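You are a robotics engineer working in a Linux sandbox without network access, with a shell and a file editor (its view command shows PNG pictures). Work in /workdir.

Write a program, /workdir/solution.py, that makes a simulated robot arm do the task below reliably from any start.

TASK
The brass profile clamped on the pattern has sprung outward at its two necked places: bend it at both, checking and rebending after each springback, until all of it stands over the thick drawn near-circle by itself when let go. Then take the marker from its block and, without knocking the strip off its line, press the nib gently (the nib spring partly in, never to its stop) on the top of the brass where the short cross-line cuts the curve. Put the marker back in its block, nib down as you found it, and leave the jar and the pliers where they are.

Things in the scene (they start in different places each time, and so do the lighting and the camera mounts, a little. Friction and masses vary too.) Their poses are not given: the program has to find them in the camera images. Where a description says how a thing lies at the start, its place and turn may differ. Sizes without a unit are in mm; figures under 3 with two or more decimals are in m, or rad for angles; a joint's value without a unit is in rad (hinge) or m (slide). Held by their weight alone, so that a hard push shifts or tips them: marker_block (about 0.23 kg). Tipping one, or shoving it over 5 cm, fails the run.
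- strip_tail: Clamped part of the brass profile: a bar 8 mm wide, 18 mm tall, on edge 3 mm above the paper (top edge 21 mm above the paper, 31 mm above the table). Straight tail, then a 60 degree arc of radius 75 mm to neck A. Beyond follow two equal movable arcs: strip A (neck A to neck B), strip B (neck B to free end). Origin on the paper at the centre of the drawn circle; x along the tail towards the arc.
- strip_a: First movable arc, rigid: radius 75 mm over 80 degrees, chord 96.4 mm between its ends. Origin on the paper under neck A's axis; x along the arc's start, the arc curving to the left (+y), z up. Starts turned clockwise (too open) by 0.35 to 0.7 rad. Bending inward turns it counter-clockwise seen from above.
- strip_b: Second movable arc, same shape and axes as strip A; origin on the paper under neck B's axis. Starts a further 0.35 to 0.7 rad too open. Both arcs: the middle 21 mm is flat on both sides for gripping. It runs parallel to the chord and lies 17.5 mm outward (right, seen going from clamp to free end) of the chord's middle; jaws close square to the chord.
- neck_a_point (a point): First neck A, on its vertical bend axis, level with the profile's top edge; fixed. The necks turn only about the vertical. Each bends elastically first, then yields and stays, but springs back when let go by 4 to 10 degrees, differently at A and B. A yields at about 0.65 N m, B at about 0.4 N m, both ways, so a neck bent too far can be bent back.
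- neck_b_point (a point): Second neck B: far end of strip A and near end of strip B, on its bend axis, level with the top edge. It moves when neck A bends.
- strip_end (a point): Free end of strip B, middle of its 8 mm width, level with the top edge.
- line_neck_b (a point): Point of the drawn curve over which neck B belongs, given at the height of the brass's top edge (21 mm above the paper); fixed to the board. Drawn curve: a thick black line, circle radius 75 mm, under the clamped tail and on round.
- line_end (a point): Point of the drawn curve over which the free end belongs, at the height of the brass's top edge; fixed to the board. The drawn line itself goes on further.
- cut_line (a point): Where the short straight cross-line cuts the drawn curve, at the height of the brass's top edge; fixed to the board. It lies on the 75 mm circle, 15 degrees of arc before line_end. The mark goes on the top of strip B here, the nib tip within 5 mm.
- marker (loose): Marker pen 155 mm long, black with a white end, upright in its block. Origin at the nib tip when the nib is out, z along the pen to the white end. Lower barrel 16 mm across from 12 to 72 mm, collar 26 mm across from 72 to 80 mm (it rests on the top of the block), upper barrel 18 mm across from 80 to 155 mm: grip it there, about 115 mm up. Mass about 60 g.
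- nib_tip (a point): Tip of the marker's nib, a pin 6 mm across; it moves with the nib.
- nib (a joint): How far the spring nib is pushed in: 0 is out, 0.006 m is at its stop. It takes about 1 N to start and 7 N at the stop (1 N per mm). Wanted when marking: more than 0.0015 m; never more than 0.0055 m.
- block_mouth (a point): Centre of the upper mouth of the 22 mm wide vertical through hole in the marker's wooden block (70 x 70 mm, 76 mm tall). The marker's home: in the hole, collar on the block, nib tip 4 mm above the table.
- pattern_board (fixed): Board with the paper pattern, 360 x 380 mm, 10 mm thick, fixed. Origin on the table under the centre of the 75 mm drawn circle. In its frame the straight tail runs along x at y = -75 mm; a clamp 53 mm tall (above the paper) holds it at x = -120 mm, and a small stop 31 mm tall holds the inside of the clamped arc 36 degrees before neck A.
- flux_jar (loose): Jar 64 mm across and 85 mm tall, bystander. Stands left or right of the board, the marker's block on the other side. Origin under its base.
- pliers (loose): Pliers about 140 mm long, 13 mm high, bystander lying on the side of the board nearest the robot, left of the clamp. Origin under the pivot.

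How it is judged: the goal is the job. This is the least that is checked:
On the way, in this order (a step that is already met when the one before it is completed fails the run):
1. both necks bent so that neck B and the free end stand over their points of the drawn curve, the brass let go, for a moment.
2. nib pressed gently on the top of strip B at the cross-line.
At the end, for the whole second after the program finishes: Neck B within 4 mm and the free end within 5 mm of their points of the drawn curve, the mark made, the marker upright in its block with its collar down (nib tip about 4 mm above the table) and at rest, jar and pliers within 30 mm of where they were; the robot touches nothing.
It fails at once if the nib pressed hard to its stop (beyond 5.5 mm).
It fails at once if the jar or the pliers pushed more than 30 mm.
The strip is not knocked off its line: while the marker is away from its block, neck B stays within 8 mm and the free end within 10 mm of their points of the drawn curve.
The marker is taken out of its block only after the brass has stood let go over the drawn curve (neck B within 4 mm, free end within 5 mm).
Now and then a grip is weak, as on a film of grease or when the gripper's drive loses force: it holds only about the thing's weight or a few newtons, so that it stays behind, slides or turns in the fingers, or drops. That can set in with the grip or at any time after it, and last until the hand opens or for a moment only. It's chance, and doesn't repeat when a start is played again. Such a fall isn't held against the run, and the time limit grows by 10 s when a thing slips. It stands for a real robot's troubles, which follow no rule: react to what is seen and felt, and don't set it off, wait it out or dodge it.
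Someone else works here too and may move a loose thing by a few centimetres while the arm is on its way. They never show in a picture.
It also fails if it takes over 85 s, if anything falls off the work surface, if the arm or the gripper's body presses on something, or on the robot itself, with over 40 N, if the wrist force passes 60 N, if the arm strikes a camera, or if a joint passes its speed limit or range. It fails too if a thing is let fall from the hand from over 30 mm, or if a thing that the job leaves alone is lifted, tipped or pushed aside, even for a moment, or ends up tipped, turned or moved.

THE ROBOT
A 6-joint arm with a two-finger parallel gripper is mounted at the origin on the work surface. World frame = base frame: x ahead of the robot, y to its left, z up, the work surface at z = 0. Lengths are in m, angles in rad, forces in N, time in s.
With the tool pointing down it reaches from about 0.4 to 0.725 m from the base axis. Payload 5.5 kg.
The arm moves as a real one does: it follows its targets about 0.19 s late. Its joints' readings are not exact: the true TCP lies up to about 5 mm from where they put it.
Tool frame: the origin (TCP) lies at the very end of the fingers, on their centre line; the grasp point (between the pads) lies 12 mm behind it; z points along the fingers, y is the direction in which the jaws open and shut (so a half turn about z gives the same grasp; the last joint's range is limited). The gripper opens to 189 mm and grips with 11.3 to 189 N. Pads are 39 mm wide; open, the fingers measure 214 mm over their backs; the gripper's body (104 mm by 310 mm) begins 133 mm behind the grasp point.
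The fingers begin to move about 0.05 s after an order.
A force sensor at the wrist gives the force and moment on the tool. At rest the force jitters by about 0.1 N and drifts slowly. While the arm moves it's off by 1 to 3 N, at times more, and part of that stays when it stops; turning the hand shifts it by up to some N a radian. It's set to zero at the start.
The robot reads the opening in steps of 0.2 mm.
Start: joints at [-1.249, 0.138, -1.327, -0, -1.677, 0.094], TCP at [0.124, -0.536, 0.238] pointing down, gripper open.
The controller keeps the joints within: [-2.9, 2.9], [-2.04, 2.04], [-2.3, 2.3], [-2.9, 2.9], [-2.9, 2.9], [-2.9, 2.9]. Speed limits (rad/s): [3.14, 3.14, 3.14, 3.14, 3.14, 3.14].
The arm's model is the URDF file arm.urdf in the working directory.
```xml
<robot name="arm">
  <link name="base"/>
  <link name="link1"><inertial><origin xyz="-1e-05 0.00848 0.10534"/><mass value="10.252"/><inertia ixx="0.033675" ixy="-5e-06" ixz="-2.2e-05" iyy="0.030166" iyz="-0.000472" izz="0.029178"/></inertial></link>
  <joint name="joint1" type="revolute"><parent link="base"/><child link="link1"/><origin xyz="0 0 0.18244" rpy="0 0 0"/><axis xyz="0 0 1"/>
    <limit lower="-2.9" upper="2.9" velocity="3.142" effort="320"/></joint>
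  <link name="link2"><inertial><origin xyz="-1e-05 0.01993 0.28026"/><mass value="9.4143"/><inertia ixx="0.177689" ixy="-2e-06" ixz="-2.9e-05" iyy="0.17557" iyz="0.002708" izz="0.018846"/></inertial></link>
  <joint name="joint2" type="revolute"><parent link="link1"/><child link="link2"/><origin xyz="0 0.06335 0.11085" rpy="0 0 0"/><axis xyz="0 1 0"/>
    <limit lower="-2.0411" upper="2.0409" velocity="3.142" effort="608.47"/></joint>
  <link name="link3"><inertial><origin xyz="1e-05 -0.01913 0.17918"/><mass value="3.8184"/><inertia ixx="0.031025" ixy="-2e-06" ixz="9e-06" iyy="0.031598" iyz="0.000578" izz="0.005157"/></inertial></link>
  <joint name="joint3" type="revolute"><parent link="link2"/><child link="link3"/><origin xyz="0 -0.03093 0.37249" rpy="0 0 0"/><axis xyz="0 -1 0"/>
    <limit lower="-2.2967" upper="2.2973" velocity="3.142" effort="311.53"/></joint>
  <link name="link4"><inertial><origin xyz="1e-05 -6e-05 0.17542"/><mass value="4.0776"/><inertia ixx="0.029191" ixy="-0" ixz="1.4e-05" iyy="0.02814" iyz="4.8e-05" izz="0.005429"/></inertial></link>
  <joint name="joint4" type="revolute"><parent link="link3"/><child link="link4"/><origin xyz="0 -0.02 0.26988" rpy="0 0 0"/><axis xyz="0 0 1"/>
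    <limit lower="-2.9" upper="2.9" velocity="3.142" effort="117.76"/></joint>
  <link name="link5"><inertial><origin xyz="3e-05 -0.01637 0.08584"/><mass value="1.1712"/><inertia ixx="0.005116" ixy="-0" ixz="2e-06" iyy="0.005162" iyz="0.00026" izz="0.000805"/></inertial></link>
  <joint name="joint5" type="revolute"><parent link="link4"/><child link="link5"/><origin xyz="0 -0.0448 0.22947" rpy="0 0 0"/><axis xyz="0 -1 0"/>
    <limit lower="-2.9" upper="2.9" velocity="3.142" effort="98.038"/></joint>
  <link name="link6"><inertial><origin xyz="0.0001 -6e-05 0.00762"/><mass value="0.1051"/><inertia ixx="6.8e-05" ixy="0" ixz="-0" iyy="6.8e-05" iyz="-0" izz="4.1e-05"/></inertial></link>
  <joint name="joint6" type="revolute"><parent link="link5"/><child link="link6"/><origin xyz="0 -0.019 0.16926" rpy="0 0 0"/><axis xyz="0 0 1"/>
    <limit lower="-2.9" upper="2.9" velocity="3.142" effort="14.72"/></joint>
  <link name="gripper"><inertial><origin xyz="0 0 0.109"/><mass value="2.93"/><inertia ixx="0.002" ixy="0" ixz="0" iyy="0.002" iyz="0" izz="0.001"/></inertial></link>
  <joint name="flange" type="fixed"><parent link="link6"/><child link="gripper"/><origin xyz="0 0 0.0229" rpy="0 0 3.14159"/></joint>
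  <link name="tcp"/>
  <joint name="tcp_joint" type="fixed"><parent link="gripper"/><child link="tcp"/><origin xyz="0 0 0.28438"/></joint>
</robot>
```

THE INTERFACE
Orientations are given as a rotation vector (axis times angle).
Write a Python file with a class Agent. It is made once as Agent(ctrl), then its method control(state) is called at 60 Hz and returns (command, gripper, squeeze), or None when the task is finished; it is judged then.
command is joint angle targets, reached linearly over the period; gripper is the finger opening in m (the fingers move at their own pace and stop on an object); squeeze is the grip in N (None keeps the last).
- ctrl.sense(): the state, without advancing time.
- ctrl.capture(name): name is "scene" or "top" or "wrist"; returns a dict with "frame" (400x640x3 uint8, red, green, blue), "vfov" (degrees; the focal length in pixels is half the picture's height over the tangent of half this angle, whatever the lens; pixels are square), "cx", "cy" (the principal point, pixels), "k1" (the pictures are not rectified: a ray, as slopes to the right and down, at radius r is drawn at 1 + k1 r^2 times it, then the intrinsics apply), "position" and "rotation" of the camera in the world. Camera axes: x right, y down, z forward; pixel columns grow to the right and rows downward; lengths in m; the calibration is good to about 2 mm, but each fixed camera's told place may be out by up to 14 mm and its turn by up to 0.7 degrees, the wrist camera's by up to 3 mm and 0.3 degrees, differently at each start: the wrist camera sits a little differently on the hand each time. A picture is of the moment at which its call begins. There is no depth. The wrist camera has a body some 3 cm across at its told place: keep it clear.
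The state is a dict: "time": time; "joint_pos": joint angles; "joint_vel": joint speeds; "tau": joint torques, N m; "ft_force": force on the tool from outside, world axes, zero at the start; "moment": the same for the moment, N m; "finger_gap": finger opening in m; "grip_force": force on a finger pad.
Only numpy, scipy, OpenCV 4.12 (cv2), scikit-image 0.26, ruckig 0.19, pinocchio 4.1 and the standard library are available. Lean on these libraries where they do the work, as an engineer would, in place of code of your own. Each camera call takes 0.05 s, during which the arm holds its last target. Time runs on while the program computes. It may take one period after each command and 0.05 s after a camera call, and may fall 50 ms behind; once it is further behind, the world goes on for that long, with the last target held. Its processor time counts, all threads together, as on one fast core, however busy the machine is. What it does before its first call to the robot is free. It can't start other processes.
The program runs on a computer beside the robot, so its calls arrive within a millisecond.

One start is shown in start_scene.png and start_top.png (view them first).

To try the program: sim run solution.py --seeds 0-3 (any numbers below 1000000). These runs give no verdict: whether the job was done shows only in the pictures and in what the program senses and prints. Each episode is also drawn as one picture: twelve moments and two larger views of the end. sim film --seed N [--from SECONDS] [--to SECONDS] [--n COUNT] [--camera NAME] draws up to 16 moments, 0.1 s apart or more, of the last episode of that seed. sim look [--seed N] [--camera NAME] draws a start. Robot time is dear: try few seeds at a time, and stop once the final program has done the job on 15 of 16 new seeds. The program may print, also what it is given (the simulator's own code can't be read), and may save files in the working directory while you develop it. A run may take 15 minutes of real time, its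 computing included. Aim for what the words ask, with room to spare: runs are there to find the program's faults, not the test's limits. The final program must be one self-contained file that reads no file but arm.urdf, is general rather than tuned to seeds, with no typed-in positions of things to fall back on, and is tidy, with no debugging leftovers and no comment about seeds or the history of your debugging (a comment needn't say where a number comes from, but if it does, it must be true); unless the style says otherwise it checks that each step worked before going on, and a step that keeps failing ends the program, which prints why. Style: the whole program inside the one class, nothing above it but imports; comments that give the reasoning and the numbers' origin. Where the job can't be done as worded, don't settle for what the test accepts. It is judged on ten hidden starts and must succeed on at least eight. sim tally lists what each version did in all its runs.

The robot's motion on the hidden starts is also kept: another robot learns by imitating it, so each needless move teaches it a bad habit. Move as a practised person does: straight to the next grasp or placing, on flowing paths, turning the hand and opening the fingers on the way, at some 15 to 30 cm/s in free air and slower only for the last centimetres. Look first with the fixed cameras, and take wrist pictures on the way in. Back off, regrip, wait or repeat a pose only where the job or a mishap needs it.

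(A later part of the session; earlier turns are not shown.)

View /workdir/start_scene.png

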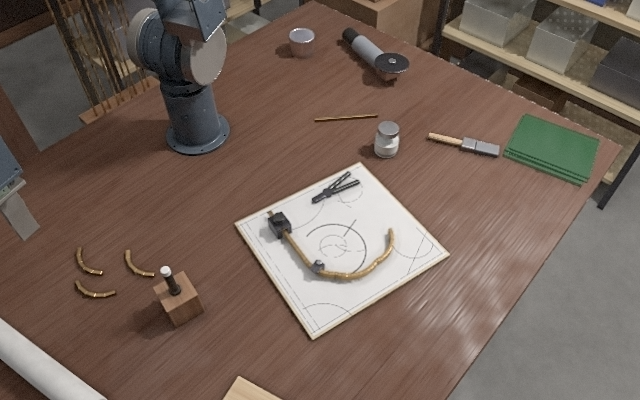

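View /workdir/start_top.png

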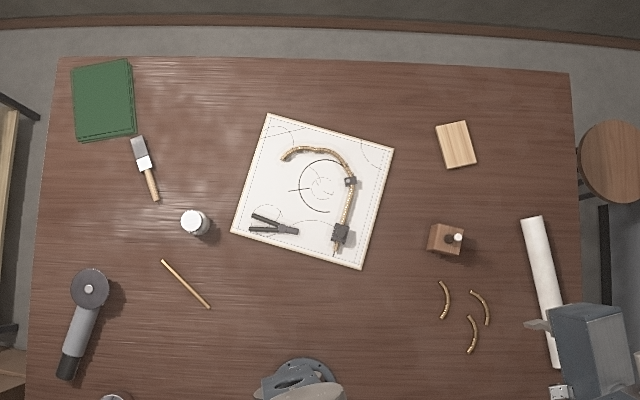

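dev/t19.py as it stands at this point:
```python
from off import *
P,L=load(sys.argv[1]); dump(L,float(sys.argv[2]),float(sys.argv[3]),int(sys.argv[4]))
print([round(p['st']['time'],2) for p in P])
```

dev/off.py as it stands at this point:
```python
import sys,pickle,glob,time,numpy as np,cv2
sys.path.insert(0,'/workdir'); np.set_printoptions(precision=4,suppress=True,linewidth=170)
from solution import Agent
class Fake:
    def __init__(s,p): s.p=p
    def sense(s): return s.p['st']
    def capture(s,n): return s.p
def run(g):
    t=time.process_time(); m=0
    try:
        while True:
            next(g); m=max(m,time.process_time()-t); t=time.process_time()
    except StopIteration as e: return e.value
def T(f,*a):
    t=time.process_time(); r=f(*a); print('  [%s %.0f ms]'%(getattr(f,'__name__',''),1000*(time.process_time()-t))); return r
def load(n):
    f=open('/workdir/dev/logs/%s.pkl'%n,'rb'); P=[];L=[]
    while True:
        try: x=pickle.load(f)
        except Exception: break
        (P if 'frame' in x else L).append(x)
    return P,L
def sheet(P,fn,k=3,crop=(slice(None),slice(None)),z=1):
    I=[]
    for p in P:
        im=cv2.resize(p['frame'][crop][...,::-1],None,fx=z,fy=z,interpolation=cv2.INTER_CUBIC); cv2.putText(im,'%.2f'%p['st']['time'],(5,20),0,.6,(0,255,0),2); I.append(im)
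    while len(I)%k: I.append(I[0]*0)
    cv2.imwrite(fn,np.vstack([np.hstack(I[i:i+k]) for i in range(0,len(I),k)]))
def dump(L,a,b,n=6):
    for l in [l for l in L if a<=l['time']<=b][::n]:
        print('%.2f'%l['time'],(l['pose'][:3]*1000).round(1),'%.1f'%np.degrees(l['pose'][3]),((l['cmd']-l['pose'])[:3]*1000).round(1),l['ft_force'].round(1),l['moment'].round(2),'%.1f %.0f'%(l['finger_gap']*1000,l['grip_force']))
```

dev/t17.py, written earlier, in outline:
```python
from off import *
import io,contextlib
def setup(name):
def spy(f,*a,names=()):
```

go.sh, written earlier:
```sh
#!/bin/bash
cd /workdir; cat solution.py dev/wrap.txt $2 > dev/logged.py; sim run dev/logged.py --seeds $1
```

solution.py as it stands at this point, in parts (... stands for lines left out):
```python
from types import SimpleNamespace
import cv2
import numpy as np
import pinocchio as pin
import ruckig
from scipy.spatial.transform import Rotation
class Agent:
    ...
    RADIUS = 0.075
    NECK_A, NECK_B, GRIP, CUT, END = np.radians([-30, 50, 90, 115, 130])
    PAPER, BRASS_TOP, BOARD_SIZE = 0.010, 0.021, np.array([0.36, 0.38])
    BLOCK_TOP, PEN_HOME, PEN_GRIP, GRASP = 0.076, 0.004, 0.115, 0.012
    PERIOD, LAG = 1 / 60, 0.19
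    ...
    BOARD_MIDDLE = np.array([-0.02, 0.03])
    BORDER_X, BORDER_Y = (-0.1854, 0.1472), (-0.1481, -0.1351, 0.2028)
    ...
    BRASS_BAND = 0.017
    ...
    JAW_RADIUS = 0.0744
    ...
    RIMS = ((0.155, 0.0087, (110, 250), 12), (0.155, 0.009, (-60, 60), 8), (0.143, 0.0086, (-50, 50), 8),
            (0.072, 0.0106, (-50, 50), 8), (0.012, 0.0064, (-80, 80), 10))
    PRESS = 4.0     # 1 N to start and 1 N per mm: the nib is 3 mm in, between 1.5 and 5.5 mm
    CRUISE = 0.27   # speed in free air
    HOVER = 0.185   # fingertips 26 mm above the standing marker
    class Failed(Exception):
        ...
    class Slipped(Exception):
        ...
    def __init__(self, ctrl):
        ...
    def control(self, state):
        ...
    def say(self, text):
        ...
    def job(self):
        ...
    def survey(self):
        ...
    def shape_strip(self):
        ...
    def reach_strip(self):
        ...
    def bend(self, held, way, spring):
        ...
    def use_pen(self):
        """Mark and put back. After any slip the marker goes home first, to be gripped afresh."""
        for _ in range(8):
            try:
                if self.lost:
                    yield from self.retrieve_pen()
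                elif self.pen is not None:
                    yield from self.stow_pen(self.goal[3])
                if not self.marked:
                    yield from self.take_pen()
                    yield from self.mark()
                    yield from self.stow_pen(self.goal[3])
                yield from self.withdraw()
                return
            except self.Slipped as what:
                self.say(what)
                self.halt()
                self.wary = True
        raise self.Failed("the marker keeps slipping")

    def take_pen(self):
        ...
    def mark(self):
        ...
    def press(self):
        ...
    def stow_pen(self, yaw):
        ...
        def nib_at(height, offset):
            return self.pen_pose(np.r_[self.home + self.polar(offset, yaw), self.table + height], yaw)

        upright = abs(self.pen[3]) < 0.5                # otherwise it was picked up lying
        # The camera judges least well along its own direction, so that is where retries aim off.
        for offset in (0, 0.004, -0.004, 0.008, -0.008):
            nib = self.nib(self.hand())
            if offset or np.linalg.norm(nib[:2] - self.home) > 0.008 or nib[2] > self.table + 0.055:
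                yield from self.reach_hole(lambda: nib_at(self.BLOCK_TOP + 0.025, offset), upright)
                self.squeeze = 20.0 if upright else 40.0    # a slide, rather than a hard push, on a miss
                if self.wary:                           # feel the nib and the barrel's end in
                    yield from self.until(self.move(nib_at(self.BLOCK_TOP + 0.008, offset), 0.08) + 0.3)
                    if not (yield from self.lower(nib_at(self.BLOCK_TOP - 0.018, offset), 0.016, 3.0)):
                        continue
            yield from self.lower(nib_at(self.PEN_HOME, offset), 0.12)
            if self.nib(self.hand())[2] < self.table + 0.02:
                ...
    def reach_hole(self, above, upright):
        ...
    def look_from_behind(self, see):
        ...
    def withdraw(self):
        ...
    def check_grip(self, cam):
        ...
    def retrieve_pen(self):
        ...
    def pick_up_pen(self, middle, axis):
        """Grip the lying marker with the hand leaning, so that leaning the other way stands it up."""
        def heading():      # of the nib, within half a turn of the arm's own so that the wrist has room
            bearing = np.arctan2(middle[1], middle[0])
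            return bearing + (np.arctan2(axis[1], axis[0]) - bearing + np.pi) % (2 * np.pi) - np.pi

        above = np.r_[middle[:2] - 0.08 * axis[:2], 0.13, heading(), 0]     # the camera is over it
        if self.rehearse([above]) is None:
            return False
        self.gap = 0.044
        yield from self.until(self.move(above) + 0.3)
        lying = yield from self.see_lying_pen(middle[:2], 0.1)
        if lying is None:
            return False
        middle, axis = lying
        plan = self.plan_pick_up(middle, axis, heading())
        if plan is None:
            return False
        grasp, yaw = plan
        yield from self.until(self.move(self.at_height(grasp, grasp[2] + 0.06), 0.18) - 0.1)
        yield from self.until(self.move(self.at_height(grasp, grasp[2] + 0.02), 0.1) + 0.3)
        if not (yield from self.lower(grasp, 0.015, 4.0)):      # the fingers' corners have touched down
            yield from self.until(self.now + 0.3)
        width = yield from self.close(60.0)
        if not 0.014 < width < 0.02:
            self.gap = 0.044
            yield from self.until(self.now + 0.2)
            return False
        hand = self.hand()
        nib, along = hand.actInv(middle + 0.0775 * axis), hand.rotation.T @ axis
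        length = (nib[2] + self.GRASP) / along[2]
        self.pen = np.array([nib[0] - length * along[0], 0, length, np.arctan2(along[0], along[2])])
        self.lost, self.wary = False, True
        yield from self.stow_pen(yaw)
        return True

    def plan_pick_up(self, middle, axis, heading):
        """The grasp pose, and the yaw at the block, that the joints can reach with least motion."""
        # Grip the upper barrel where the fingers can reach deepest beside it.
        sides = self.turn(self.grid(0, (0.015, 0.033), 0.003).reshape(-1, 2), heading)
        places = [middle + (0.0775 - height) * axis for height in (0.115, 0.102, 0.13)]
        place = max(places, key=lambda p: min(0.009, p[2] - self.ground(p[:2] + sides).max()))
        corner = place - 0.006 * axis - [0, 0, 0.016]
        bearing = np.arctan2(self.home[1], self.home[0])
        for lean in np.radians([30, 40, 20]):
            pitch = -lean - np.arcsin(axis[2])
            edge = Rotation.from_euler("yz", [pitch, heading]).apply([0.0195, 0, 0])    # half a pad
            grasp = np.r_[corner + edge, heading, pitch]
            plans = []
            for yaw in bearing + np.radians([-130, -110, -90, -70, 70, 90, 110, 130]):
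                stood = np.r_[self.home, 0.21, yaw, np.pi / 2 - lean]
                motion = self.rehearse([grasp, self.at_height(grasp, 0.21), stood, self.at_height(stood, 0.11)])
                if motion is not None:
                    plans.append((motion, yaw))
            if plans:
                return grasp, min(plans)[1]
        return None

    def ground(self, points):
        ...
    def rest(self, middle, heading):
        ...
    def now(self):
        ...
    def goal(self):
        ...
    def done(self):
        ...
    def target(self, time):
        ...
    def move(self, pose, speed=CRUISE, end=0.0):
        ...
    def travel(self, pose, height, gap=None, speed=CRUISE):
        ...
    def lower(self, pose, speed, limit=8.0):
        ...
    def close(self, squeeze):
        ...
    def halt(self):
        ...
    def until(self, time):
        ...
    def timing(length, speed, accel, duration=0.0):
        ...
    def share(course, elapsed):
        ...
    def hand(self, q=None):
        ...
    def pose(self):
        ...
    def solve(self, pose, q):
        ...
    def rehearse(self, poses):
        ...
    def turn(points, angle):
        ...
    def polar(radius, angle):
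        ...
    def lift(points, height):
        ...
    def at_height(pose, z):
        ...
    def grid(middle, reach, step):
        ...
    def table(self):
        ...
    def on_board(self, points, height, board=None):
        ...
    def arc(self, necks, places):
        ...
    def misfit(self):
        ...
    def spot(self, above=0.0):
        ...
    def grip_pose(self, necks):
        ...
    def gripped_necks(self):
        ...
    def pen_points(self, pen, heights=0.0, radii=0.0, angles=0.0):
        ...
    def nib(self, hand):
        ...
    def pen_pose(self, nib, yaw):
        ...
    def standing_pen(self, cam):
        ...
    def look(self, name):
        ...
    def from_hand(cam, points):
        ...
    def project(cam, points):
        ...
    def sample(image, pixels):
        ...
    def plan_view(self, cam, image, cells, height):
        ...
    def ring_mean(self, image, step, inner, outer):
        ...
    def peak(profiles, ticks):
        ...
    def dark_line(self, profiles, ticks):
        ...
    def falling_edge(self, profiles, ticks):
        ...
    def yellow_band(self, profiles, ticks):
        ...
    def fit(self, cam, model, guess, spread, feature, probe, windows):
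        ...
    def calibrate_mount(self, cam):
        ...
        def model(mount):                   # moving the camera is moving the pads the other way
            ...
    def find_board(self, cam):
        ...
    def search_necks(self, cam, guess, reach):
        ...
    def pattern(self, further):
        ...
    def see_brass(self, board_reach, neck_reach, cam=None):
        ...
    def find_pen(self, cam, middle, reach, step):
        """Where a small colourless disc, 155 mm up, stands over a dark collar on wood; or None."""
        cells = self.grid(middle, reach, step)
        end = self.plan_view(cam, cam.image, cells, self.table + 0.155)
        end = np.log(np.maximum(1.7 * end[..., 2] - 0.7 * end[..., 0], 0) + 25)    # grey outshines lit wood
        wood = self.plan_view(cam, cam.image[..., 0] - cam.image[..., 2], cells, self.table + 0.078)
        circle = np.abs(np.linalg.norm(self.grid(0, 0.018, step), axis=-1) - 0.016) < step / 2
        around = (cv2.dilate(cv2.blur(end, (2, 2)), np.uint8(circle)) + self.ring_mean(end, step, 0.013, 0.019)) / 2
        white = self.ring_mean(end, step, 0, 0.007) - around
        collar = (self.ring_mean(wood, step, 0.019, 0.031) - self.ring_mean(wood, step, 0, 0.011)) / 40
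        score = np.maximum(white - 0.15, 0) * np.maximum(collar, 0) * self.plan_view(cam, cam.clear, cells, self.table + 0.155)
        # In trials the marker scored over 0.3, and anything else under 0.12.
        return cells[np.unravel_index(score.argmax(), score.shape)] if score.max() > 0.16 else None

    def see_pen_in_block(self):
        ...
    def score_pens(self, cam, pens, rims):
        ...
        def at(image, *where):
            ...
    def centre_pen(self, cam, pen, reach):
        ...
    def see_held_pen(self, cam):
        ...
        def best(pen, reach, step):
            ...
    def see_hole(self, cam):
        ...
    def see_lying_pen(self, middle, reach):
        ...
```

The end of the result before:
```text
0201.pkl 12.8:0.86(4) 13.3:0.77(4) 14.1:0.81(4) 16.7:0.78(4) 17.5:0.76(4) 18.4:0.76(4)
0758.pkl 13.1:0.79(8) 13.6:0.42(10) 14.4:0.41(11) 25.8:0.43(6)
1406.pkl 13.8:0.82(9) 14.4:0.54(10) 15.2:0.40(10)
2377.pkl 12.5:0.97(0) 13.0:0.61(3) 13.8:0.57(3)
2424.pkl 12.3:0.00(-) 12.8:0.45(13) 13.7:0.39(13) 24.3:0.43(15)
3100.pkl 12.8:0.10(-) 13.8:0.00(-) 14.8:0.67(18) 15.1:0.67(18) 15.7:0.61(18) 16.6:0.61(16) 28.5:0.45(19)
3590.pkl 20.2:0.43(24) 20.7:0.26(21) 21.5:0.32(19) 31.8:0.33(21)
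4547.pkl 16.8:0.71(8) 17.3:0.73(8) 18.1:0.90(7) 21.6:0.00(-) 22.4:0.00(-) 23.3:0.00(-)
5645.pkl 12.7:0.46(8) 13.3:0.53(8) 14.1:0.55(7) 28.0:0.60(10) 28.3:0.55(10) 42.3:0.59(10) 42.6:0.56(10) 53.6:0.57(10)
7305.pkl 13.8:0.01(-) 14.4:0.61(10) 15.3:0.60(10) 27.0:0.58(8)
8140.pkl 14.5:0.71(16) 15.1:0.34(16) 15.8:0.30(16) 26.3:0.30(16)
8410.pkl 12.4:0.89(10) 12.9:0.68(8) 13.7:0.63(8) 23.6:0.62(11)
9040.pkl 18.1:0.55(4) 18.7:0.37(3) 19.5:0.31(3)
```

```bash
cd /workdir && python - <<'E'
s=open('solution.py').read()
def rep(a,b):
    global s
    assert s.count(a)==1,(s.count(a),a); s=s.replace(a,b)
rep('''        # In trials the marker scored over 0.3, and anything else under 0.12.
''','''        # In trials the marker scored over 0.25, least in the hand's shadow, and anything else
        # under 0.12. Where it is expected, half the evidence will do.
        score *= 1 + (np.linalg.norm(cells - middle, axis=-1) < 0.025)
''')
open('solution.py','w').write(s)
E
cat > dev/h_drop.txt <<'E'
    PLAN={'1406':(1.75,.4),'4547':(1.6,.4),'9040':(1.2,.4),'2377':(5.2,.4),'0201':(.45,.4)}
    t_g=None
    def hook(s,r,st):
        if r is None: return r
        when,dur=s.PLAN[s.ctrl.f.name[-8:-4]]
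        if s.t_g is None and s.pen is not None: s.t_g=s.now
        if s.t_g is not None and when<s.now-s.t_g<when+dur: return r[0],.0185,r[2]
        return r
E
dev/go.sh 3,7 dev/h_drop.txt
```

```text
seed 3: ran (33.07 s, 1.08 s of it while the program computed)
  peaks (forces smoothed over 0.04 s; joint_speed as a share of its limit): {'wrist_N': 17.36, 'joint_speed': 0.65}
  printed:
    LOG 4547
      7.6 s  let go: neck B 1.6 mm and the end 8.7 mm off
     10.6 s  let go: neck B 0.0 mm and the end 0.6 mm off
     15.8 s  the grip on the marker has lost its force
     16.2 s  the marker has left the fingers
     31.8 s  stopped: the fallen marker could not be found and picked up
seed 7: stopped at 15.08 s: the force at the wrist passed 60 N (15.08 s, 0.1 s of it while the program computed)
  peaks (forces smoothed over 0.04 s; joint_speed as a share of its limit): {'wrist_N': 60.14, 'joint_speed': 0.39}
  printed:
    LOG 0201
      7.8 s  let go: neck B 1.4 mm and the end 7.9 mm off
     10.6 s  let go: neck B 1.1 mm and the end 2.4 mm off
     14.6 s  the grip on the marker has lost its force
     15.1 s  the marker has left the fingers
seed 3 drawn, picture: /workdir/pics/film_29_3.png
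seed 7 drawn, picture: /workdir/pics/film_29_7.png
2 run
```

```bash
cd /workdir && python dev/t19.py 0201 14.1 15.2 2; python dev/t19.py 4547 15.6 17 4; cat > dev/t25.py <<'E'
from off import *
P,L=load(sys.argv[1]); sheet([p for p in P if p['st']['time']>float(sys.argv[2])][:int(sys.argv[3])],'pics/a.png',3,(slice(0,300),slice(None)),.8)
E
python dev/t25.py 4547 16 15
```

View /workdir/pics/a.png

```text
14.10 [456.4 352.1 107.7] 18.2 [-0.1 -0.  -0.1] [-0.3  0.1  0.3] [-0.02  0.02  0.01] 17.3 40
14.13 [456.4 352.1 107.7] 18.2 [-0.1 -0.   0. ] [-0.4  0.1  0.5] [-0.03  0.01  0.01] 17.3 40
14.17 [456.4 352.1 107.7] 18.2 [-0.1 -0.   0.4] [-0.3 -0.   0.5] [-0.03  0.01  0.01] 17.3 40
14.20 [456.4 352.1 107.7] 18.2 [-0.1 -0.   1.4] [-0.3  0.1  0.4] [-0.03  0.01  0.  ] 17.3 40
14.23 [456.4 352.1 107.7] 18.2 [-0.1 -0.   3. ] [-0.3  0.1  0.4] [-0.02  0.01  0.02] 17.3 40
14.27 [456.4 352.1 107.7] 18.2 [1.1 0.9 5.5] [-0.4  0.3  0.3] [-0.02  0.02  0.  ] 17.3 40
14.30 [456.4 352.1 107.7] 18.2 [1.1 0.9 8.7] [-0.3  0.2  0.4] [-0.02  0.02  0.  ] 17.3 40
14.33 [456.4 352.1 107.7] 18.2 [ 1.1  0.9 12.7] [-0.3  0.2  0.5] [-0.02  0.02  0.01] 17.3 40
14.37 [456.1 351.8 107.8] 18.2 [ 1.5  1.2 17.4] [ 0.7  0.8 -2.4] [ 0.06 -0.14  0.01] 17.3 40
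14.40 [455.3 351.1 108.4] 18.2 [ 2.2  1.9 22.3] [-0.6 -0.2 -4.2] [-0.11  0.1  -0.  ] 17.3 40
14.43 [454.8 350.6 110.2] 18.2 [ 2.7  2.4 26.6] [-1.5 -0.7 -3.5] [-0.15  0.13  0.  ] 17.3 40
14.47 [454.8 350.6 113.1] 18.2 [ 2.8  2.4 30.2] [-1.  -0.5 -3.2] [-0.09  0.07 -0.  ] 17.3 40
14.50 [454.9 350.7 116.7] 18.2 [ 2.6  2.3 33.2] [-0.6 -0.5 -3. ] [-0.04  0.04  0.01] 17.3 40
14.53 [455.2 350.9 120.9] 18.2 [ 2.3  2.1 35.6] [-0.4  0.1 -2.7] [-0.03  0.01  0.  ] 17.3 40
14.57 [455.4 351.2 125.7] 18.2 [ 2.1  1.8 37.5] [ 0.1  0.8 -3.3] [-0.02  0.    0.01] 17.3 40
14.60 [455.7 351.4 131.1] 18.2 [ 1.9  1.6 38.8] [-0.2  0.6 -2.2] [-0.04  0.    0.  ] 17.7 8
14.63 [455.9 351.6 136.9] 18.2 [ 1.7  1.4 33. ] [-0.4  0.4 -1.5] [-0.02  0.01  0.01] 18.0 0
14.67 [456.1 351.8 142.9] 18.2 [ 1.4  1.2 26.7] [-0.5  0.5  0.4] [-0.    0.01 -0.01] 18.2 0
14.70 [456.3 351.9 148.6] 18.2 [ 1.3  1.1 20.4] [-0.7  0.2  2.7] [-0.02 -0.01  0.01] 18.4 0
14.73 [456.4 352.1 153.4] 18.2 [ 1.1  0.9 14.3] [-0.8  0.2  2.5] [-0.02  0.01  0.  ] 18.4 0
14.77 [456.6 352.3 157.2] 18.2 [0.8 0.6 8.5] [-0.4  0.3  2.7] [-0.    0.01 -0.  ] 18.4 0
14.80 [456.8 352.4 160. ] 18.2 [0.6 0.5 2.9] [-0.5  0.6  3. ] [-0.02  0.02  0.  ] 18.4 0
14.83 [457.  352.6 161.7] 18.2 [ 0.4  0.3 -2.3] [-0.2  0.4  2.5] [-0.02  0.02  0.01] 18.4 0
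14.87 [457.1 352.7 162.4] 18.2 [ 0.2  0.1 -6.8] [-0.1  0.3  2.8] [-0.02  0.    0.  ] 18.4 0
14.90 [457.1 352.7 162.6] 18.2 [  0.1   0.  -10.9] [0.3 0.5 0.4] [ 0.01 -0.05  0.01] 18.4 0
14.93 [457.1 352.7 162.7] 18.2 [  0.   -0.1 -15. ] [-2.1 -1.4  0.4] [-0.24  0.24  0.01] 18.4 0
14.97 [457.7 353.3 162.5] 18.2 [ -0.7  -0.7 -18.8] [-0.9 -0.3  3.9] [-0.05  0.07  0.01] 18.4 0
15.00 [458.4 353.9 161. ] 18.2 [ -1.4  -1.4 -21.4] [0.  0.6 3.2] [ 0.02 -0.05  0.  ] 18.4 0
15.03 [458.8 354.3 158.5] 18.2 [ -1.9  -1.8 -22.8] [-0.   0.8  2.1] [ 0.01 -0.07 -0.01] 15.1 0
15.07 [459.3 354.4 156.2] 18.2 [-2.4 -1.9  2.2] [ -0.3 -12.4  96. ] [-3.02  0.38 -0.02] 8.7 52
[0.0, 0.15, 3.48, 7.65, 10.53, 11.98, 12.53, 13.32, 14.03]
15.60 [417.5 281.  211.4] 28.5 [  3.7 -50.7  -3. ] [ 0.   0.3 -2. ] [-0.05  0.05 -0.  ] 17.3 40
15.67 [419.5 263.2 211.4] 28.5 [  3.5 -50.8  -3. ] [ 0.7  0.8 -0.4] [-0.04  0.04 -0.  ] 17.3 40
15.73 [421.5 245.4 211.4] 28.5 [  3.3 -50.9  -3. ] [ 0.4 -0.4 -0.7] [-0.04  0.06  0.  ] 17.3 40
15.85 [425.4 214.4 211.4] 28.5 [  0.8 -33.1  -0. ] [-0.9 -1.9 -1.4] [-0.25  0.07  0.  ] 18.2 0
15.92 [427.3 199.7 211.7] 28.4 [ -1.3 -16.5  -0.3] [ 0.4 -4.7 -1.8] [-0.61 -0.07 -0.02] 18.4 0
15.98 [427.8 191.3 212.5] 28.4 [-2.3 -3.2 -1.1] [ 0.6 -4.4  0.1] [-0.48 -0.   -0.01] 18.4 0
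16.05 [427.5 188.  212.7] 28.4 [-2.9  8.  -1.3] [-0.2 -3.  -0.2] [-0.41  0.01 -0.01] 18.4 0
16.12 [427.1 188.3 212.7] 28.4 [-3.7 18.8 -1.3] [ 0.4 -2.5 -0.6] [-0.36 -0.08 -0.  ] 18.4 0
16.18 [425.3 191.8 211.8] 28.4 [-3.4 29.4 -0.4] [ 0.7 -3.1  1.9] [-0.35 -0.07 -0.02] 15.1 0
16.25 [422.7 199.  209.9] 28.3 [-1.7 30.3  1.5] [-0.2 -3.1 -0.8] [-0.36  0.06 -0.01] 4.3 0
16.32 [421.4 209.4 209.6] 28.3 [-0.4 19.9  1.8] [-0.4  1.3 -0.3] [0.21 0.06 0.01] 9.5 0
16.38 [420.6 217.7 209.9] 28.4 [ 0.4 11.6  1.5] [-0.5  2.   0.1] [0.27 0.07 0.02] 26.0 0
16.45 [420.4 222.7 210.3] 28.5 [0.7 6.6 1.1] [-0.4  1.4 -0. ] [0.17 0.05 0.01] 45.2 0
16.52 [420.3 225.4 210.6] 28.5 [0.7 3.8 0.7] [-0.5  0.5 -0. ] [0.09 0.04 0.01] 65.0 0
16.58 [420.4 226.9 210.9] 28.5 [0.6 2.4 0.5] [-0.4  0.4 -0.1] [0.02 0.03 0.01] 82.6 0
16.70 [420.6 227.9 211.2] 28.4 [0.4 1.4 0.2] [-0.3 -0.1  0.1] [-0.01  0.03 -0.  ] 89.4 0
16.77 [420.7 228.1 211.3] 28.4 [0.3 1.2 0.1] [-0.3 -0.1 -0.1] [-0.04  0.02 -0.  ] 89.8 0
16.83 [420.7 228.2 211.4] 28.4 [0.3 1.1 0. ] [-0.3 -0.1 -0.2] [-0.03  0.03  0.  ] 90.0 0
16.90 [420.8 228.2 211.4] 28.4 [ 0.2  1.1 -0. ] [-0.3 -0.1 -0.1] [-0.03  0.03 -0.  ] 90.0 0
16.97 [420.8 228.3 211.4] 28.4 [ 0.2  1.  -0. ] [-0.3 -0.2 -0.2] [-0.03  0.02  0.01] 90.0 0
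[0.0, 0.13, 3.43, 7.53, 10.45, 12.0, 12.55, 13.33, 14.05, 14.67, 15.78, 16.62, 17.05, 17.1, 18.62, 18.68, 19.93, 19.98, 21.65, 24.25, 24.3, 26.9, 29.82, 29.88, 31.52]
```

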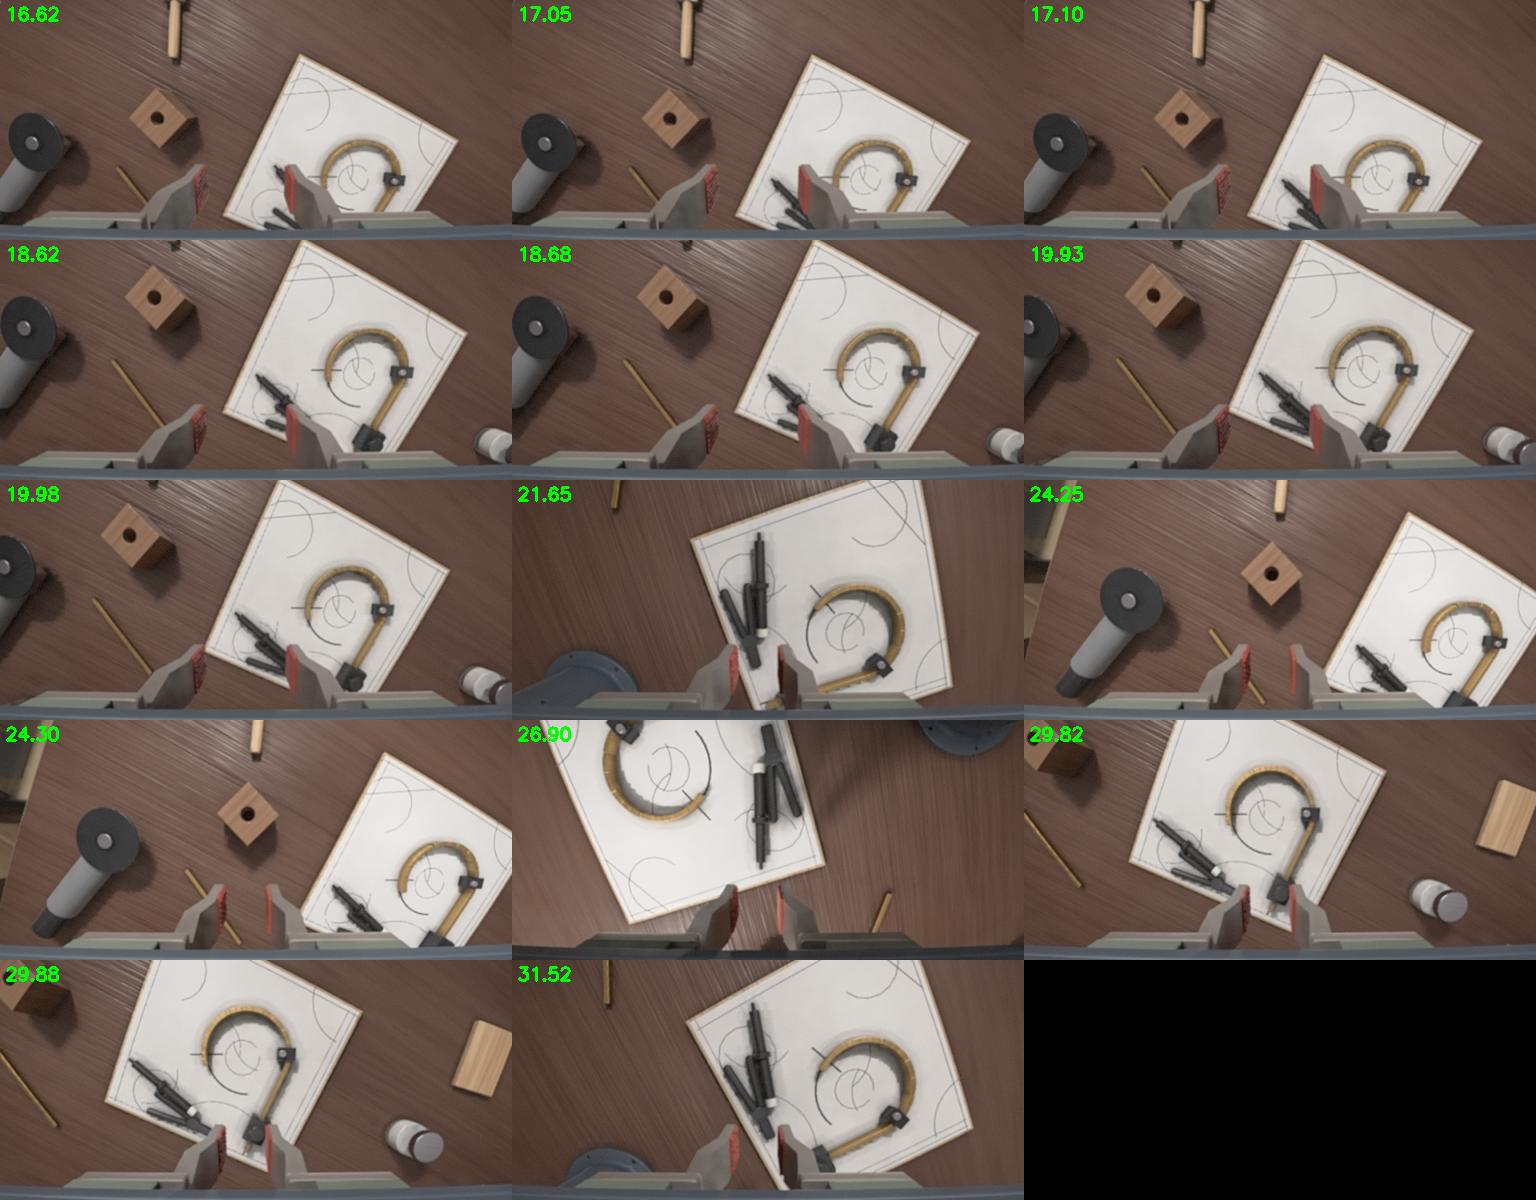

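```bash
cd /workdir && python - <<'E'
s=open('solution.py').read()
def rep(a,b):
    global s
    assert s.count(a)==1,(s.count(a),a); s=s.replace(a,b)
rep('''                elif self.pen is not None:
                    yield from self.stow_pen(self.goal[3])
''','''                elif self.pen is not None:
                    # The hand must not go down before it has stopped and its hold has been seen.
                    yield from self.until(self.now + 0.35)
                    yield from self.see_held_pen(self.look("wrist"))
                    yield from self.stow_pen(self.goal[3])
''')
rep('''                self.squeeze = 20.0 if upright else 40.0    # a slide, rather than a hard push, on a miss
''','')
rep('''            yield from self.lower(nib_at(self.PEN_HOME, offset), 0.12)
''','''            self.squeeze = 20.0 if upright else 40.0    # a slide, rather than a hard push, on a miss
            yield from self.lower(nib_at(self.PEN_HOME, offset), 0.12)
''')
open('solution.py','w').write(s)
E
cat > dev/t26.py <<'E'
from t17 import *
P,L,c,A=setup(sys.argv[1]); I=[]
for t in map(float,sys.argv[2:]):
    p=min(P,key=lambda p:abs(p['st']['time']-t)); c.p=p; cam=A.look('wrist')
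    mid=cam.hand.translation[:2]+cam.hand.rotation[:2,0]*.08
    r,o=spy(A.see_lying_pen,mid,.2,names=('found','bars')); print(t,r,[np.round(f,3) for f in o['found']],np.round(max(o['bars']),3))
    im=cv2.resize(p['frame'][0:260,170:470,::-1],None,fx=2,fy=2,interpolation=cv2.INTER_CUBIC)
    sc,hd,*ce=max(o['found']); m,ax=A.rest(np.array(ce),hd)
    for h,col in((0,(0,0,255)),(.012,(0,255,0)),(.076,(0,255,0)),(.143,(0,255,0)),(.155,(255,0,0))):
        cv2.circle(im,tuple(((A.project(cam,m+(.0775-h)*ax)-[170,0]+.5)*2).astype(int)),3,col,-1)
    I.append(im)
cv2.imwrite('pics/a.png',np.hstack(I))
E
python dev/t26.py 4547 21.65 26.9 31.52
```

View /workdir/pics/a.png

```text
21.65 (array([0.3474, 0.1118, 0.024 ]), array([0.2443, 0.9684, 0.0499])) [array([0.649, 1.324, 0.347, 0.112]), array([0.426, 4.465, 0.348, 0.113])] [0.6   1.222 0.337 0.102]
26.9 (array([0.3468, 0.11  , 0.024 ]), array([0.2443, 0.9684, 0.0499])) [array([0.632, 1.324, 0.347, 0.11 ]), array([0.412, 4.462, 0.347, 0.111])] [0.597 1.222 0.336 0.103]
31.52 (array([0.3466, 0.1088, 0.024 ]), array([0.2413, 0.9692, 0.0499])) [array([0.637, 1.327, 0.347, 0.109]), array([0.41 , 4.474, 0.348, 0.113])] [0.6   1.222 0.338 0.102]
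```

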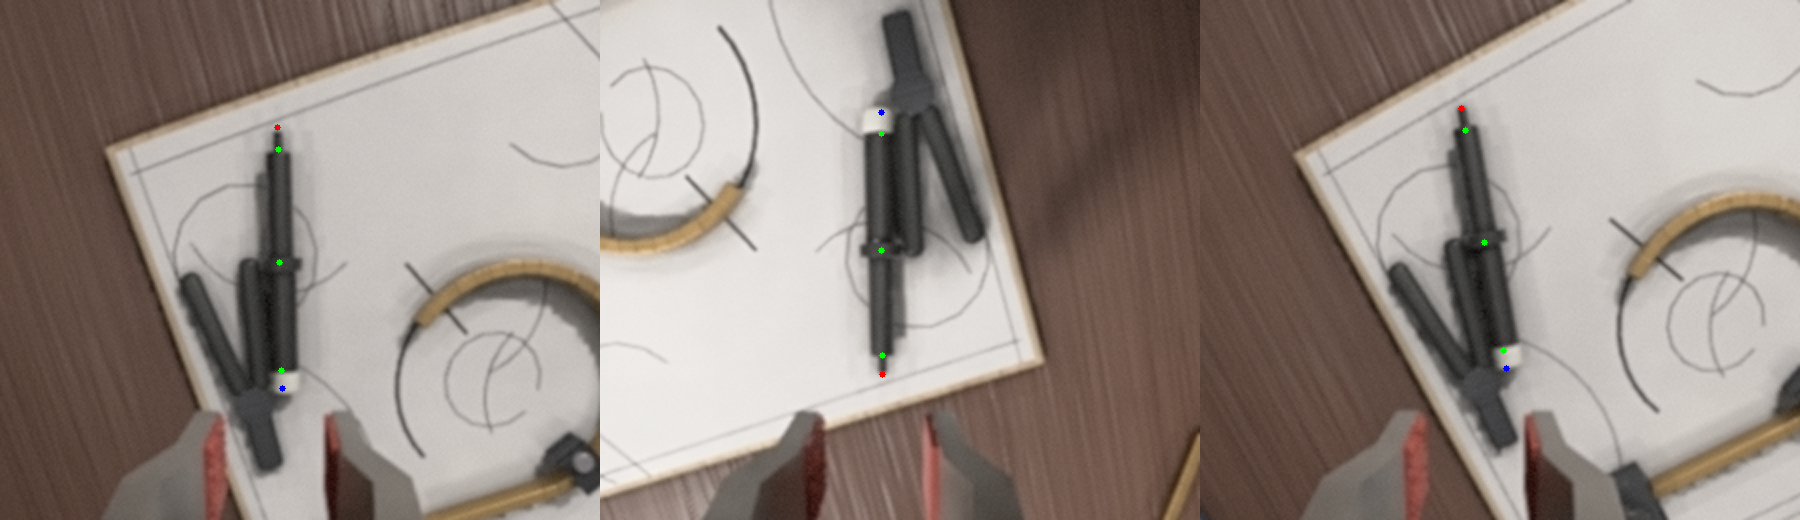

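```bash
cd /workdir && cat > dev/t27.py <<'E'
from t17 import *
P,L,c,A=setup('4547'); p=min(P,key=lambda p:abs(p['st']['time']-21.65)); c.p=p; A.look('wrist'); A.q=np.array(p['st']['joint_pos']); A.base=A.pose()
m,ax=np.array([0.3474, 0.1118, 0.024 ]), np.array([0.2443, 0.9684, 0.0499])
print(A.q,A.base)
for lean in (20,30,40):
    q=A.q; g=np.r_[m-.04*ax,1.324,-np.radians(lean)-.05]
    for pose in np.linspace(A.base,g,9): q=A.solve(pose,q)
    print(lean,q)
    for pose in np.linspace(g,A.at_height(g,.21),9): q=A.solve(pose,q)
    print('  up',q)
# coverage over places and headings
for home in ([.41,.383],[.48,-.42]):
  A.home=np.array(home)
  for xy in ([.36,.1],[.45,.2],[.5,0],[.6,.05],[.5,-.25],[.6,.25]):
    row=''
    for h in np.radians(np.arange(-165,180,30)):
        b=np.arctan2(xy[1],xy[0]); hd=b+h; m,ax=A.rest(np.array(xy),hd)
        A.q=np.array(P[4]['st']['joint_pos']); c.p=P[4]; A.look('wrist'); A.base=A.pose()
        above=np.r_[m[:2]-.08*ax[:2],.13,hd,0]
        if A.rehearse([above]) is None: row+='a'; continue
        for pose in np.linspace(A.base,above,9): A.q=A.solve(pose,A.q)
        A.base=above; row+='.' if A.plan_pick_up(m,ax,hd) is None else '#'
    print(home,xy,row)
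E
python dev/t27.py
```

```text
[ 0.2588 -0.488  -2.0892  0.0007 -1.5419 -1.0536] [0.326  0.0335 0.1305 1.3124 0.0002]
20 [-0.2011 -0.4547 -2.3141  0.4161 -1.2878 -1.644 ]
  up [-0.1998 -0.5383 -1.9873  0.4005 -1.6648 -1.4801]
30 [-0.4486 -0.3399 -2.3011  0.5762 -1.3499 -1.9512]
  up [-0.4477 -0.4923 -2.0171  0.5676 -1.7182 -1.7153]
40 [-0.6464 -0.1531 -2.2607  0.6862 -1.4228 -2.2137]
  up [-0.6475 -0.3948 -2.0399  0.6954 -1.7826 -1.9212]
[0.41, 0.383] [0.36, 0.1] a###....###.
[0.41, 0.383] [0.45, 0.2] a###...####.
[0.41, 0.383] [0.5, 0] a###...####.
[0.41, 0.383] [0.6, 0.05] a.########..
[0.41, 0.383] [0.5, -0.25] a####..####.
[0.41, 0.383] [0.6, 0.25] a.########..
[0.48, -0.42] [0.36, 0.1] a###....###.
[0.48, -0.42] [0.45, 0.2] a###...####.
[0.48, -0.42] [0.5, 0] a###...####.
[0.48, -0.42] [0.6, 0.05] a.########..
[0.48, -0.42] [0.5, -0.25] a####..####.
[0.48, -0.42] [0.6, 0.25] a.########..
```

```bash
cd /workdir && python - <<'E'
s=open('solution.py').read()
def rep(a,b):
    global s
    assert s.count(a)==1,(s.count(a),a); s=s.replace(a,b)
rep('''        if self.rehearse([above]) is None:
            return False
''','''        if self.rehearse([above]) is None:
            raise self.Failed("the fallen marker lies where the hand cannot get over it")
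''')
rep('''        plan = self.plan_pick_up(middle, axis, heading())
        if plan is None:
            return False
        grasp, yaw = plan
''','''        grasp, yaw = self.plan_pick_up(middle, axis, heading())
''')
rep('''                return grasp, min(plans)[1]
        return None
''','''                return grasp, min(plans)[1]
        raise self.Failed("the fallen marker lies so that the arm cannot pick it up and stand it")
''')
open('solution.py','w').write(s)
E
dev/go.sh 6,7 dev/h_drop.txt
```

```text
seed 6: ran (28.47 s, 0.1 s of it while the program computed)
  peaks (forces smoothed over 0.04 s; joint_speed as a share of its limit): {'wrist_N': 15.92, 'joint_speed': 0.35}
  printed:
    LOG 2377
      8.3 s  let go: neck B 2.4 mm and the end 9.5 mm off
     11.2 s  let go: neck B 0.6 mm and the end 1.6 mm off
     19.5 s  marked with 3.7 N
     19.9 s  the grip on the marker has lost its force
     27.2 s  finished
seed 7: ran (28.0 s, 0.1 s of it while the program computed)
  peaks (forces smoothed over 0.04 s; joint_speed as a share of its limit): {'wrist_N': 17.6, 'joint_speed': 0.39}
  printed:
    LOG 0201
      7.8 s  let go: neck B 1.4 mm and the end 7.9 mm off
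     10.6 s  let go: neck B 1.1 mm and the end 2.4 mm off
     14.6 s  the grip on the marker has lost its force
     15.1 s  the marker has left the fingers
     22.0 s  marked with 3.6 N
     26.7 s  finished
seed 6 drawn, picture: /workdir/pics/film_31_6.png
seed 7 drawn, picture: /workdir/pics/film_31_7.png
2 run
```

```bash
cd /workdir && python dev/t19.py 2377 19.4 27.2 10; python dev/t25.py 2377 19 6; sed -i "s/'2377':(5.2,.4)/'2377':(6.0,.4)/" dev/h_drop.txt; cp dev/logs/2377.pkl dev/old/2377_slide.pkl; dev/go.sh 0,5 dev/h_drop.txt
```

View /workdir/pics/a.png

```text
19.40 [486.6 105.6 127.3] 28.1 [ 0.  -0.1 -0.4] [-1.3  0.1  3.1] [ 0.11  0.29 -0.02] 17.3 40
19.57 [486.6 105.6 127.1] 28.1 [ 0.  -0.1  0.4] [-1.2  0.1  3.4] [ 0.11  0.3  -0.01] 17.3 40
19.73 [486.6 105.6 127. ] 28.1 [ 0.  -0.1 12.7] [-1.2  0.1  3.2] [ 0.11  0.3  -0.01] 17.3 40
19.90 [483.5 104.6 134.9] 28.1 [ 3.2  0.9 30.5] [-1.1 -0.6 -4. ] [-0.06  0.06 -0.01] 17.8 1
20.07 [485.6 105.3 156.6] 28.1 [1.1 0.3 8.9] [-0.3  0.4  2.5] [-0.    0.01 -0.03] 18.4 0
20.23 [486.3 105.5 164. ] 28.1 [0.3 0.  1.5] [-0.7 -0.3  0.7] [-0.05  0.04 -0.03] 18.4 0
20.45 [486.4 105.6 164.9] 28.1 [ 0.2 -0.   2.7] [-0.6 -0.1 -0.8] [-0.05  0.05 -0.03] 17.5 40
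20.62 [486.4 105.5 168.6] 28.1 [ 0.3  0.  17. ] [-1.2 -0.4 -2.5] [-0.05  0.05 -0.02] 17.5 40
20.83 [486.7 105.7 192.2] 28.1 [-0.4  1.4 31. ] [-0.7 -0.5 -2.1] [-0.02  0.05 -0.01] 17.5 40
21.00 [486.9 106.8 219.5] 28.1 [-3.6 15.9 17.4] [-0.7 -2.2  1. ] [-0.3   0.   -0.02] 17.5 40
21.17 [484.3 121.9 235.4] 27.9 [-7.7 35.4  2.3] [-0.5 -2.8  0.9] [-0.33  0.03 -0.03] 17.5 40
21.33 [477.9 154.2 238.7] 28.0 [-9.9 47.1 -1. ] [-0.  -0.6 -0.6] [-0.19  0.02 -0.01] 17.5 40
21.50 [468.  195.  239.3] 28.0 [-8.6 50.4 -1.5] [-0.  -0.3 -1.1] [-0.12  0.09 -0.02] 17.5 40
21.67 [459.1 239.1 239.3] 28.1 [-8.2 50.6 -1.6] [-0.9  0.2 -0.8] [-0.09  0.1  -0.03] 17.5 40
21.83 [449.9 283.9 239.2] 28.1 [-7.6 49.8 -1.5] [-0.6  1.5  0.2] [ 0.04  0.23 -0.01] 17.5 40
22.05 [439.1 339.2 239.2] 28.1 [-5.4 38.9 -1.5] [-1.   2.7 -0.7] [ 0.32  0.2  -0.01] 17.5 40
22.22 [433.  370.4 239.1] 28.1 [-3.5 19.9 -1.6] [-0.9  1.9 -0.5] [ 0.14  0.18 -0.02] 17.5 40
22.38 [429.6 386.1 238.2] 28.1 [-0.8  4.6 -0.7] [-0.6  0.8 -0.9] [ 0.05  0.23 -0.01] 17.5 40
22.60 [428.7 390.  237.7] 28.1 [-0.2  0.3 -0.3] [-0.8 -0.1 -0.8] [-0.1   0.17 -0.02] 17.5 40
22.77 [429.1 390.5 237.7] 28.1 [-1.  -1.1 -5.4] [-0.9 -0.6 -0.6] [-0.17  0.21 -0.02] 17.5 40
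22.93 [430.3 391.7 233.7] 28.1 [ -2.2  -2.3 -12. ] [-0.6  0.3 -0.1] [-0.11  0.17 -0.02] 17.5 40
23.10 [429.  390.4 224.2] 28.1 [-0.9 -0.9 -3.7] [-0.8 -0.4 -1.4] [-0.15  0.19 -0.02] 17.5 40
23.27 [428.4 389.7 221.2] 28.1 [-0.4 -0.3 -0.8] [-0.5 -0.3 -1. ] [-0.15  0.18 -0.01] 17.5 40
23.43 [428.3 389.5 220.7] 28.1 [-0.2 -0.1 -0.7] [-0.8 -0.3 -0.6] [-0.14  0.18 -0.02] 17.5 40
23.60 [428.2 389.4 219.8] 28.1 [-0.1 -0.  -2.5] [-0.6 -0.4 -0. ] [-0.14  0.18 -0.02] 17.5 40
23.77 [428.1 389.4 217.5] 28.1 [-0.1  0.  -2.9] [-0.8 -0.3 -0.6] [-0.14  0.19 -0.02] 17.5 40
23.93 [428.1 389.4 214.9] 28.1 [-0.1  0.  -3. ] [-0.5 -0.3 -0.8] [-0.14  0.17 -0.02] 17.5 40
24.10 [428.1 389.4 212.3] 28.1 [-0.1  0.  -2.9] [-0.3 -0.3 -0.7] [-0.14  0.17 -0.01] 17.5 40
24.27 [428.1 389.4 209.6] 28.1 [-0.1  0.1 -2.9] [-0.6 -0.3 -0.7] [-0.13  0.17 -0.01] 17.5 40
24.43 [428.1 389.4 206.9] 28.1 [-0.   0.  -2.9] [-0.7 -0.3 -0.7] [-0.14  0.18 -0.01] 17.5 40
24.60 [428.1 389.4 204.3] 28.1 [-0.  0. -3.] [-0.6 -0.2 -0.6] [-0.13  0.18 -0.  ] 17.5 40
24.77 [428.1 389.4 201.6] 28.1 [-0.1  0.1 -2.9] [-1.  -0.4 -0.5] [-0.13  0.18 -0.02] 17.5 40
24.93 [428.1 389.4 198.9] 28.1 [-0.  0. -3.] [-0.3 -0.5 -0.6] [-0.13  0.19 -0.02] 17.5 40
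25.10 [428.1 389.4 196.3] 28.1 [-0.1  0.  -1.8] [-0.2  0.1 -0.7] [-0.13  0.17 -0.02] 17.5 40
25.27 [428.  389.5 194.8] 28.1 [ 0.1 -0.1 -0.3] [-0.6 -0.3 -0.6] [-0.14  0.18 -0.02] 17.8 20
25.43 [428.  389.6 194.1] 28.1 [ 0.1 -0.1 -6.7] [-0.6 -0.   0.4] [-0.13  0.18 -0.01] 17.8 20
25.60 [428.1 389.7 186.7] 28.1 [ -0.   -0.3 -18.4] [-0.8 -0.8  0.4] [-0.13  0.16 -0.02] 17.8 20
25.77 [428.1 389.7 170.2] 28.1 [ -0.1  -0.3 -21.5] [-0.5 -0.4 -0.4] [-0.13  0.17 -0.02] 17.8 20
25.93 [428.3 389.9 153.6] 28.1 [ -0.2  -0.5 -13. ] [-0.6 -0.7 -1.2] [-0.17  0.21 -0.02] 17.8 20
26.10 [428.1 389.7 144. ] 28.1 [ 0.  -0.3 -3.5] [-0.9 -0.6 -1.5] [-0.15  0.19 -0.02] 17.8 20
26.27 [428.  389.7 141.5] 28.1 [ 0.  -0.3 -1. ] [-0.3 -0.5  0.1] [-0.1   0.17 -0.01] 32.0 0
26.43 [428.  389.7 140.8] 28.1 [ 0.1 -0.2  0.6] [-0.6 -0.2  0. ] [-0.14  0.17 -0.01] 67.5 0
26.60 [428.  389.6 140.7] 28.1 [ 0.1 -0.2 14.4] [0.9 1.2 0.3] [ 0.08 -0.02 -0.02] 69.8 0
26.77 [426.1 387.5 150.2] 28.1 [ 2.   1.9 26.3] [-0.6 -0.1 -0.2] [-0.12  0.16 -0.03] 70.0 0
26.93 [427.2 388.7 170. ] 28.0 [ 0.9  0.7 14.3] [-0.6 -0.3  0.8] [-0.1   0.14 -0.02] 70.0 0
27.15 [427.9 389.4 182.1] 28.0 [ 0.2 -0.   2.2] [-0.4  0.1  0.5] [-0.11  0.15 -0.02] 70.0 0
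[0.0, 0.15, 3.77, 8.23, 11.07, 12.52, 13.07, 13.85, 14.57, 15.18, 16.57, 16.92, 20.23, 20.72, 21.97, 22.42, 26.98]
seed 0: ran (24.62 s, 0.33 s of it while the program computed)
  peaks (forces smoothed over 0.04 s; joint_speed as a share of its limit): {'wrist_N': 19.09, 'joint_speed': 0.48}
  printed:
    LOG 1406
      8.3 s  let go: neck B 2.1 mm and the end 8.4 mm off
     11.0 s  let go: neck B 0.0 mm and the end 2.8 mm off
     13.5 s  let go: neck B 0.1 mm and the end 0.8 mm off
     19.2 s  the grip on the marker has lost its force
     19.6 s  the marker has left the fingers
     23.3 s  stopped: the fallen marker lies so that the arm cannot pick it up and stand it
seed 5: ran (29.74 s, 1.02 s of it while the program computed)
  peaks (forces smoothed over 0.04 s; joint_speed as a share of its limit): {'wrist_N': 17.31, 'joint_speed': 0.38}
  printed:
    LOG 9040
      7.5 s  let go: neck B 1.3 mm and the end 9.0 mm off
     10.4 s  let go: neck B 0.8 mm and the end 2.0 mm off
     15.8 s  the grip on the marker has lost its force
     16.3 s  the marker has left the fingers
     28.4 s  stopped: the fallen marker could not be found and picked up
seed 0 drawn, picture: /workdir/pics/film_33_0.png
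seed 5 drawn, picture: /workdir/pics/film_33_5.png
2 run
```

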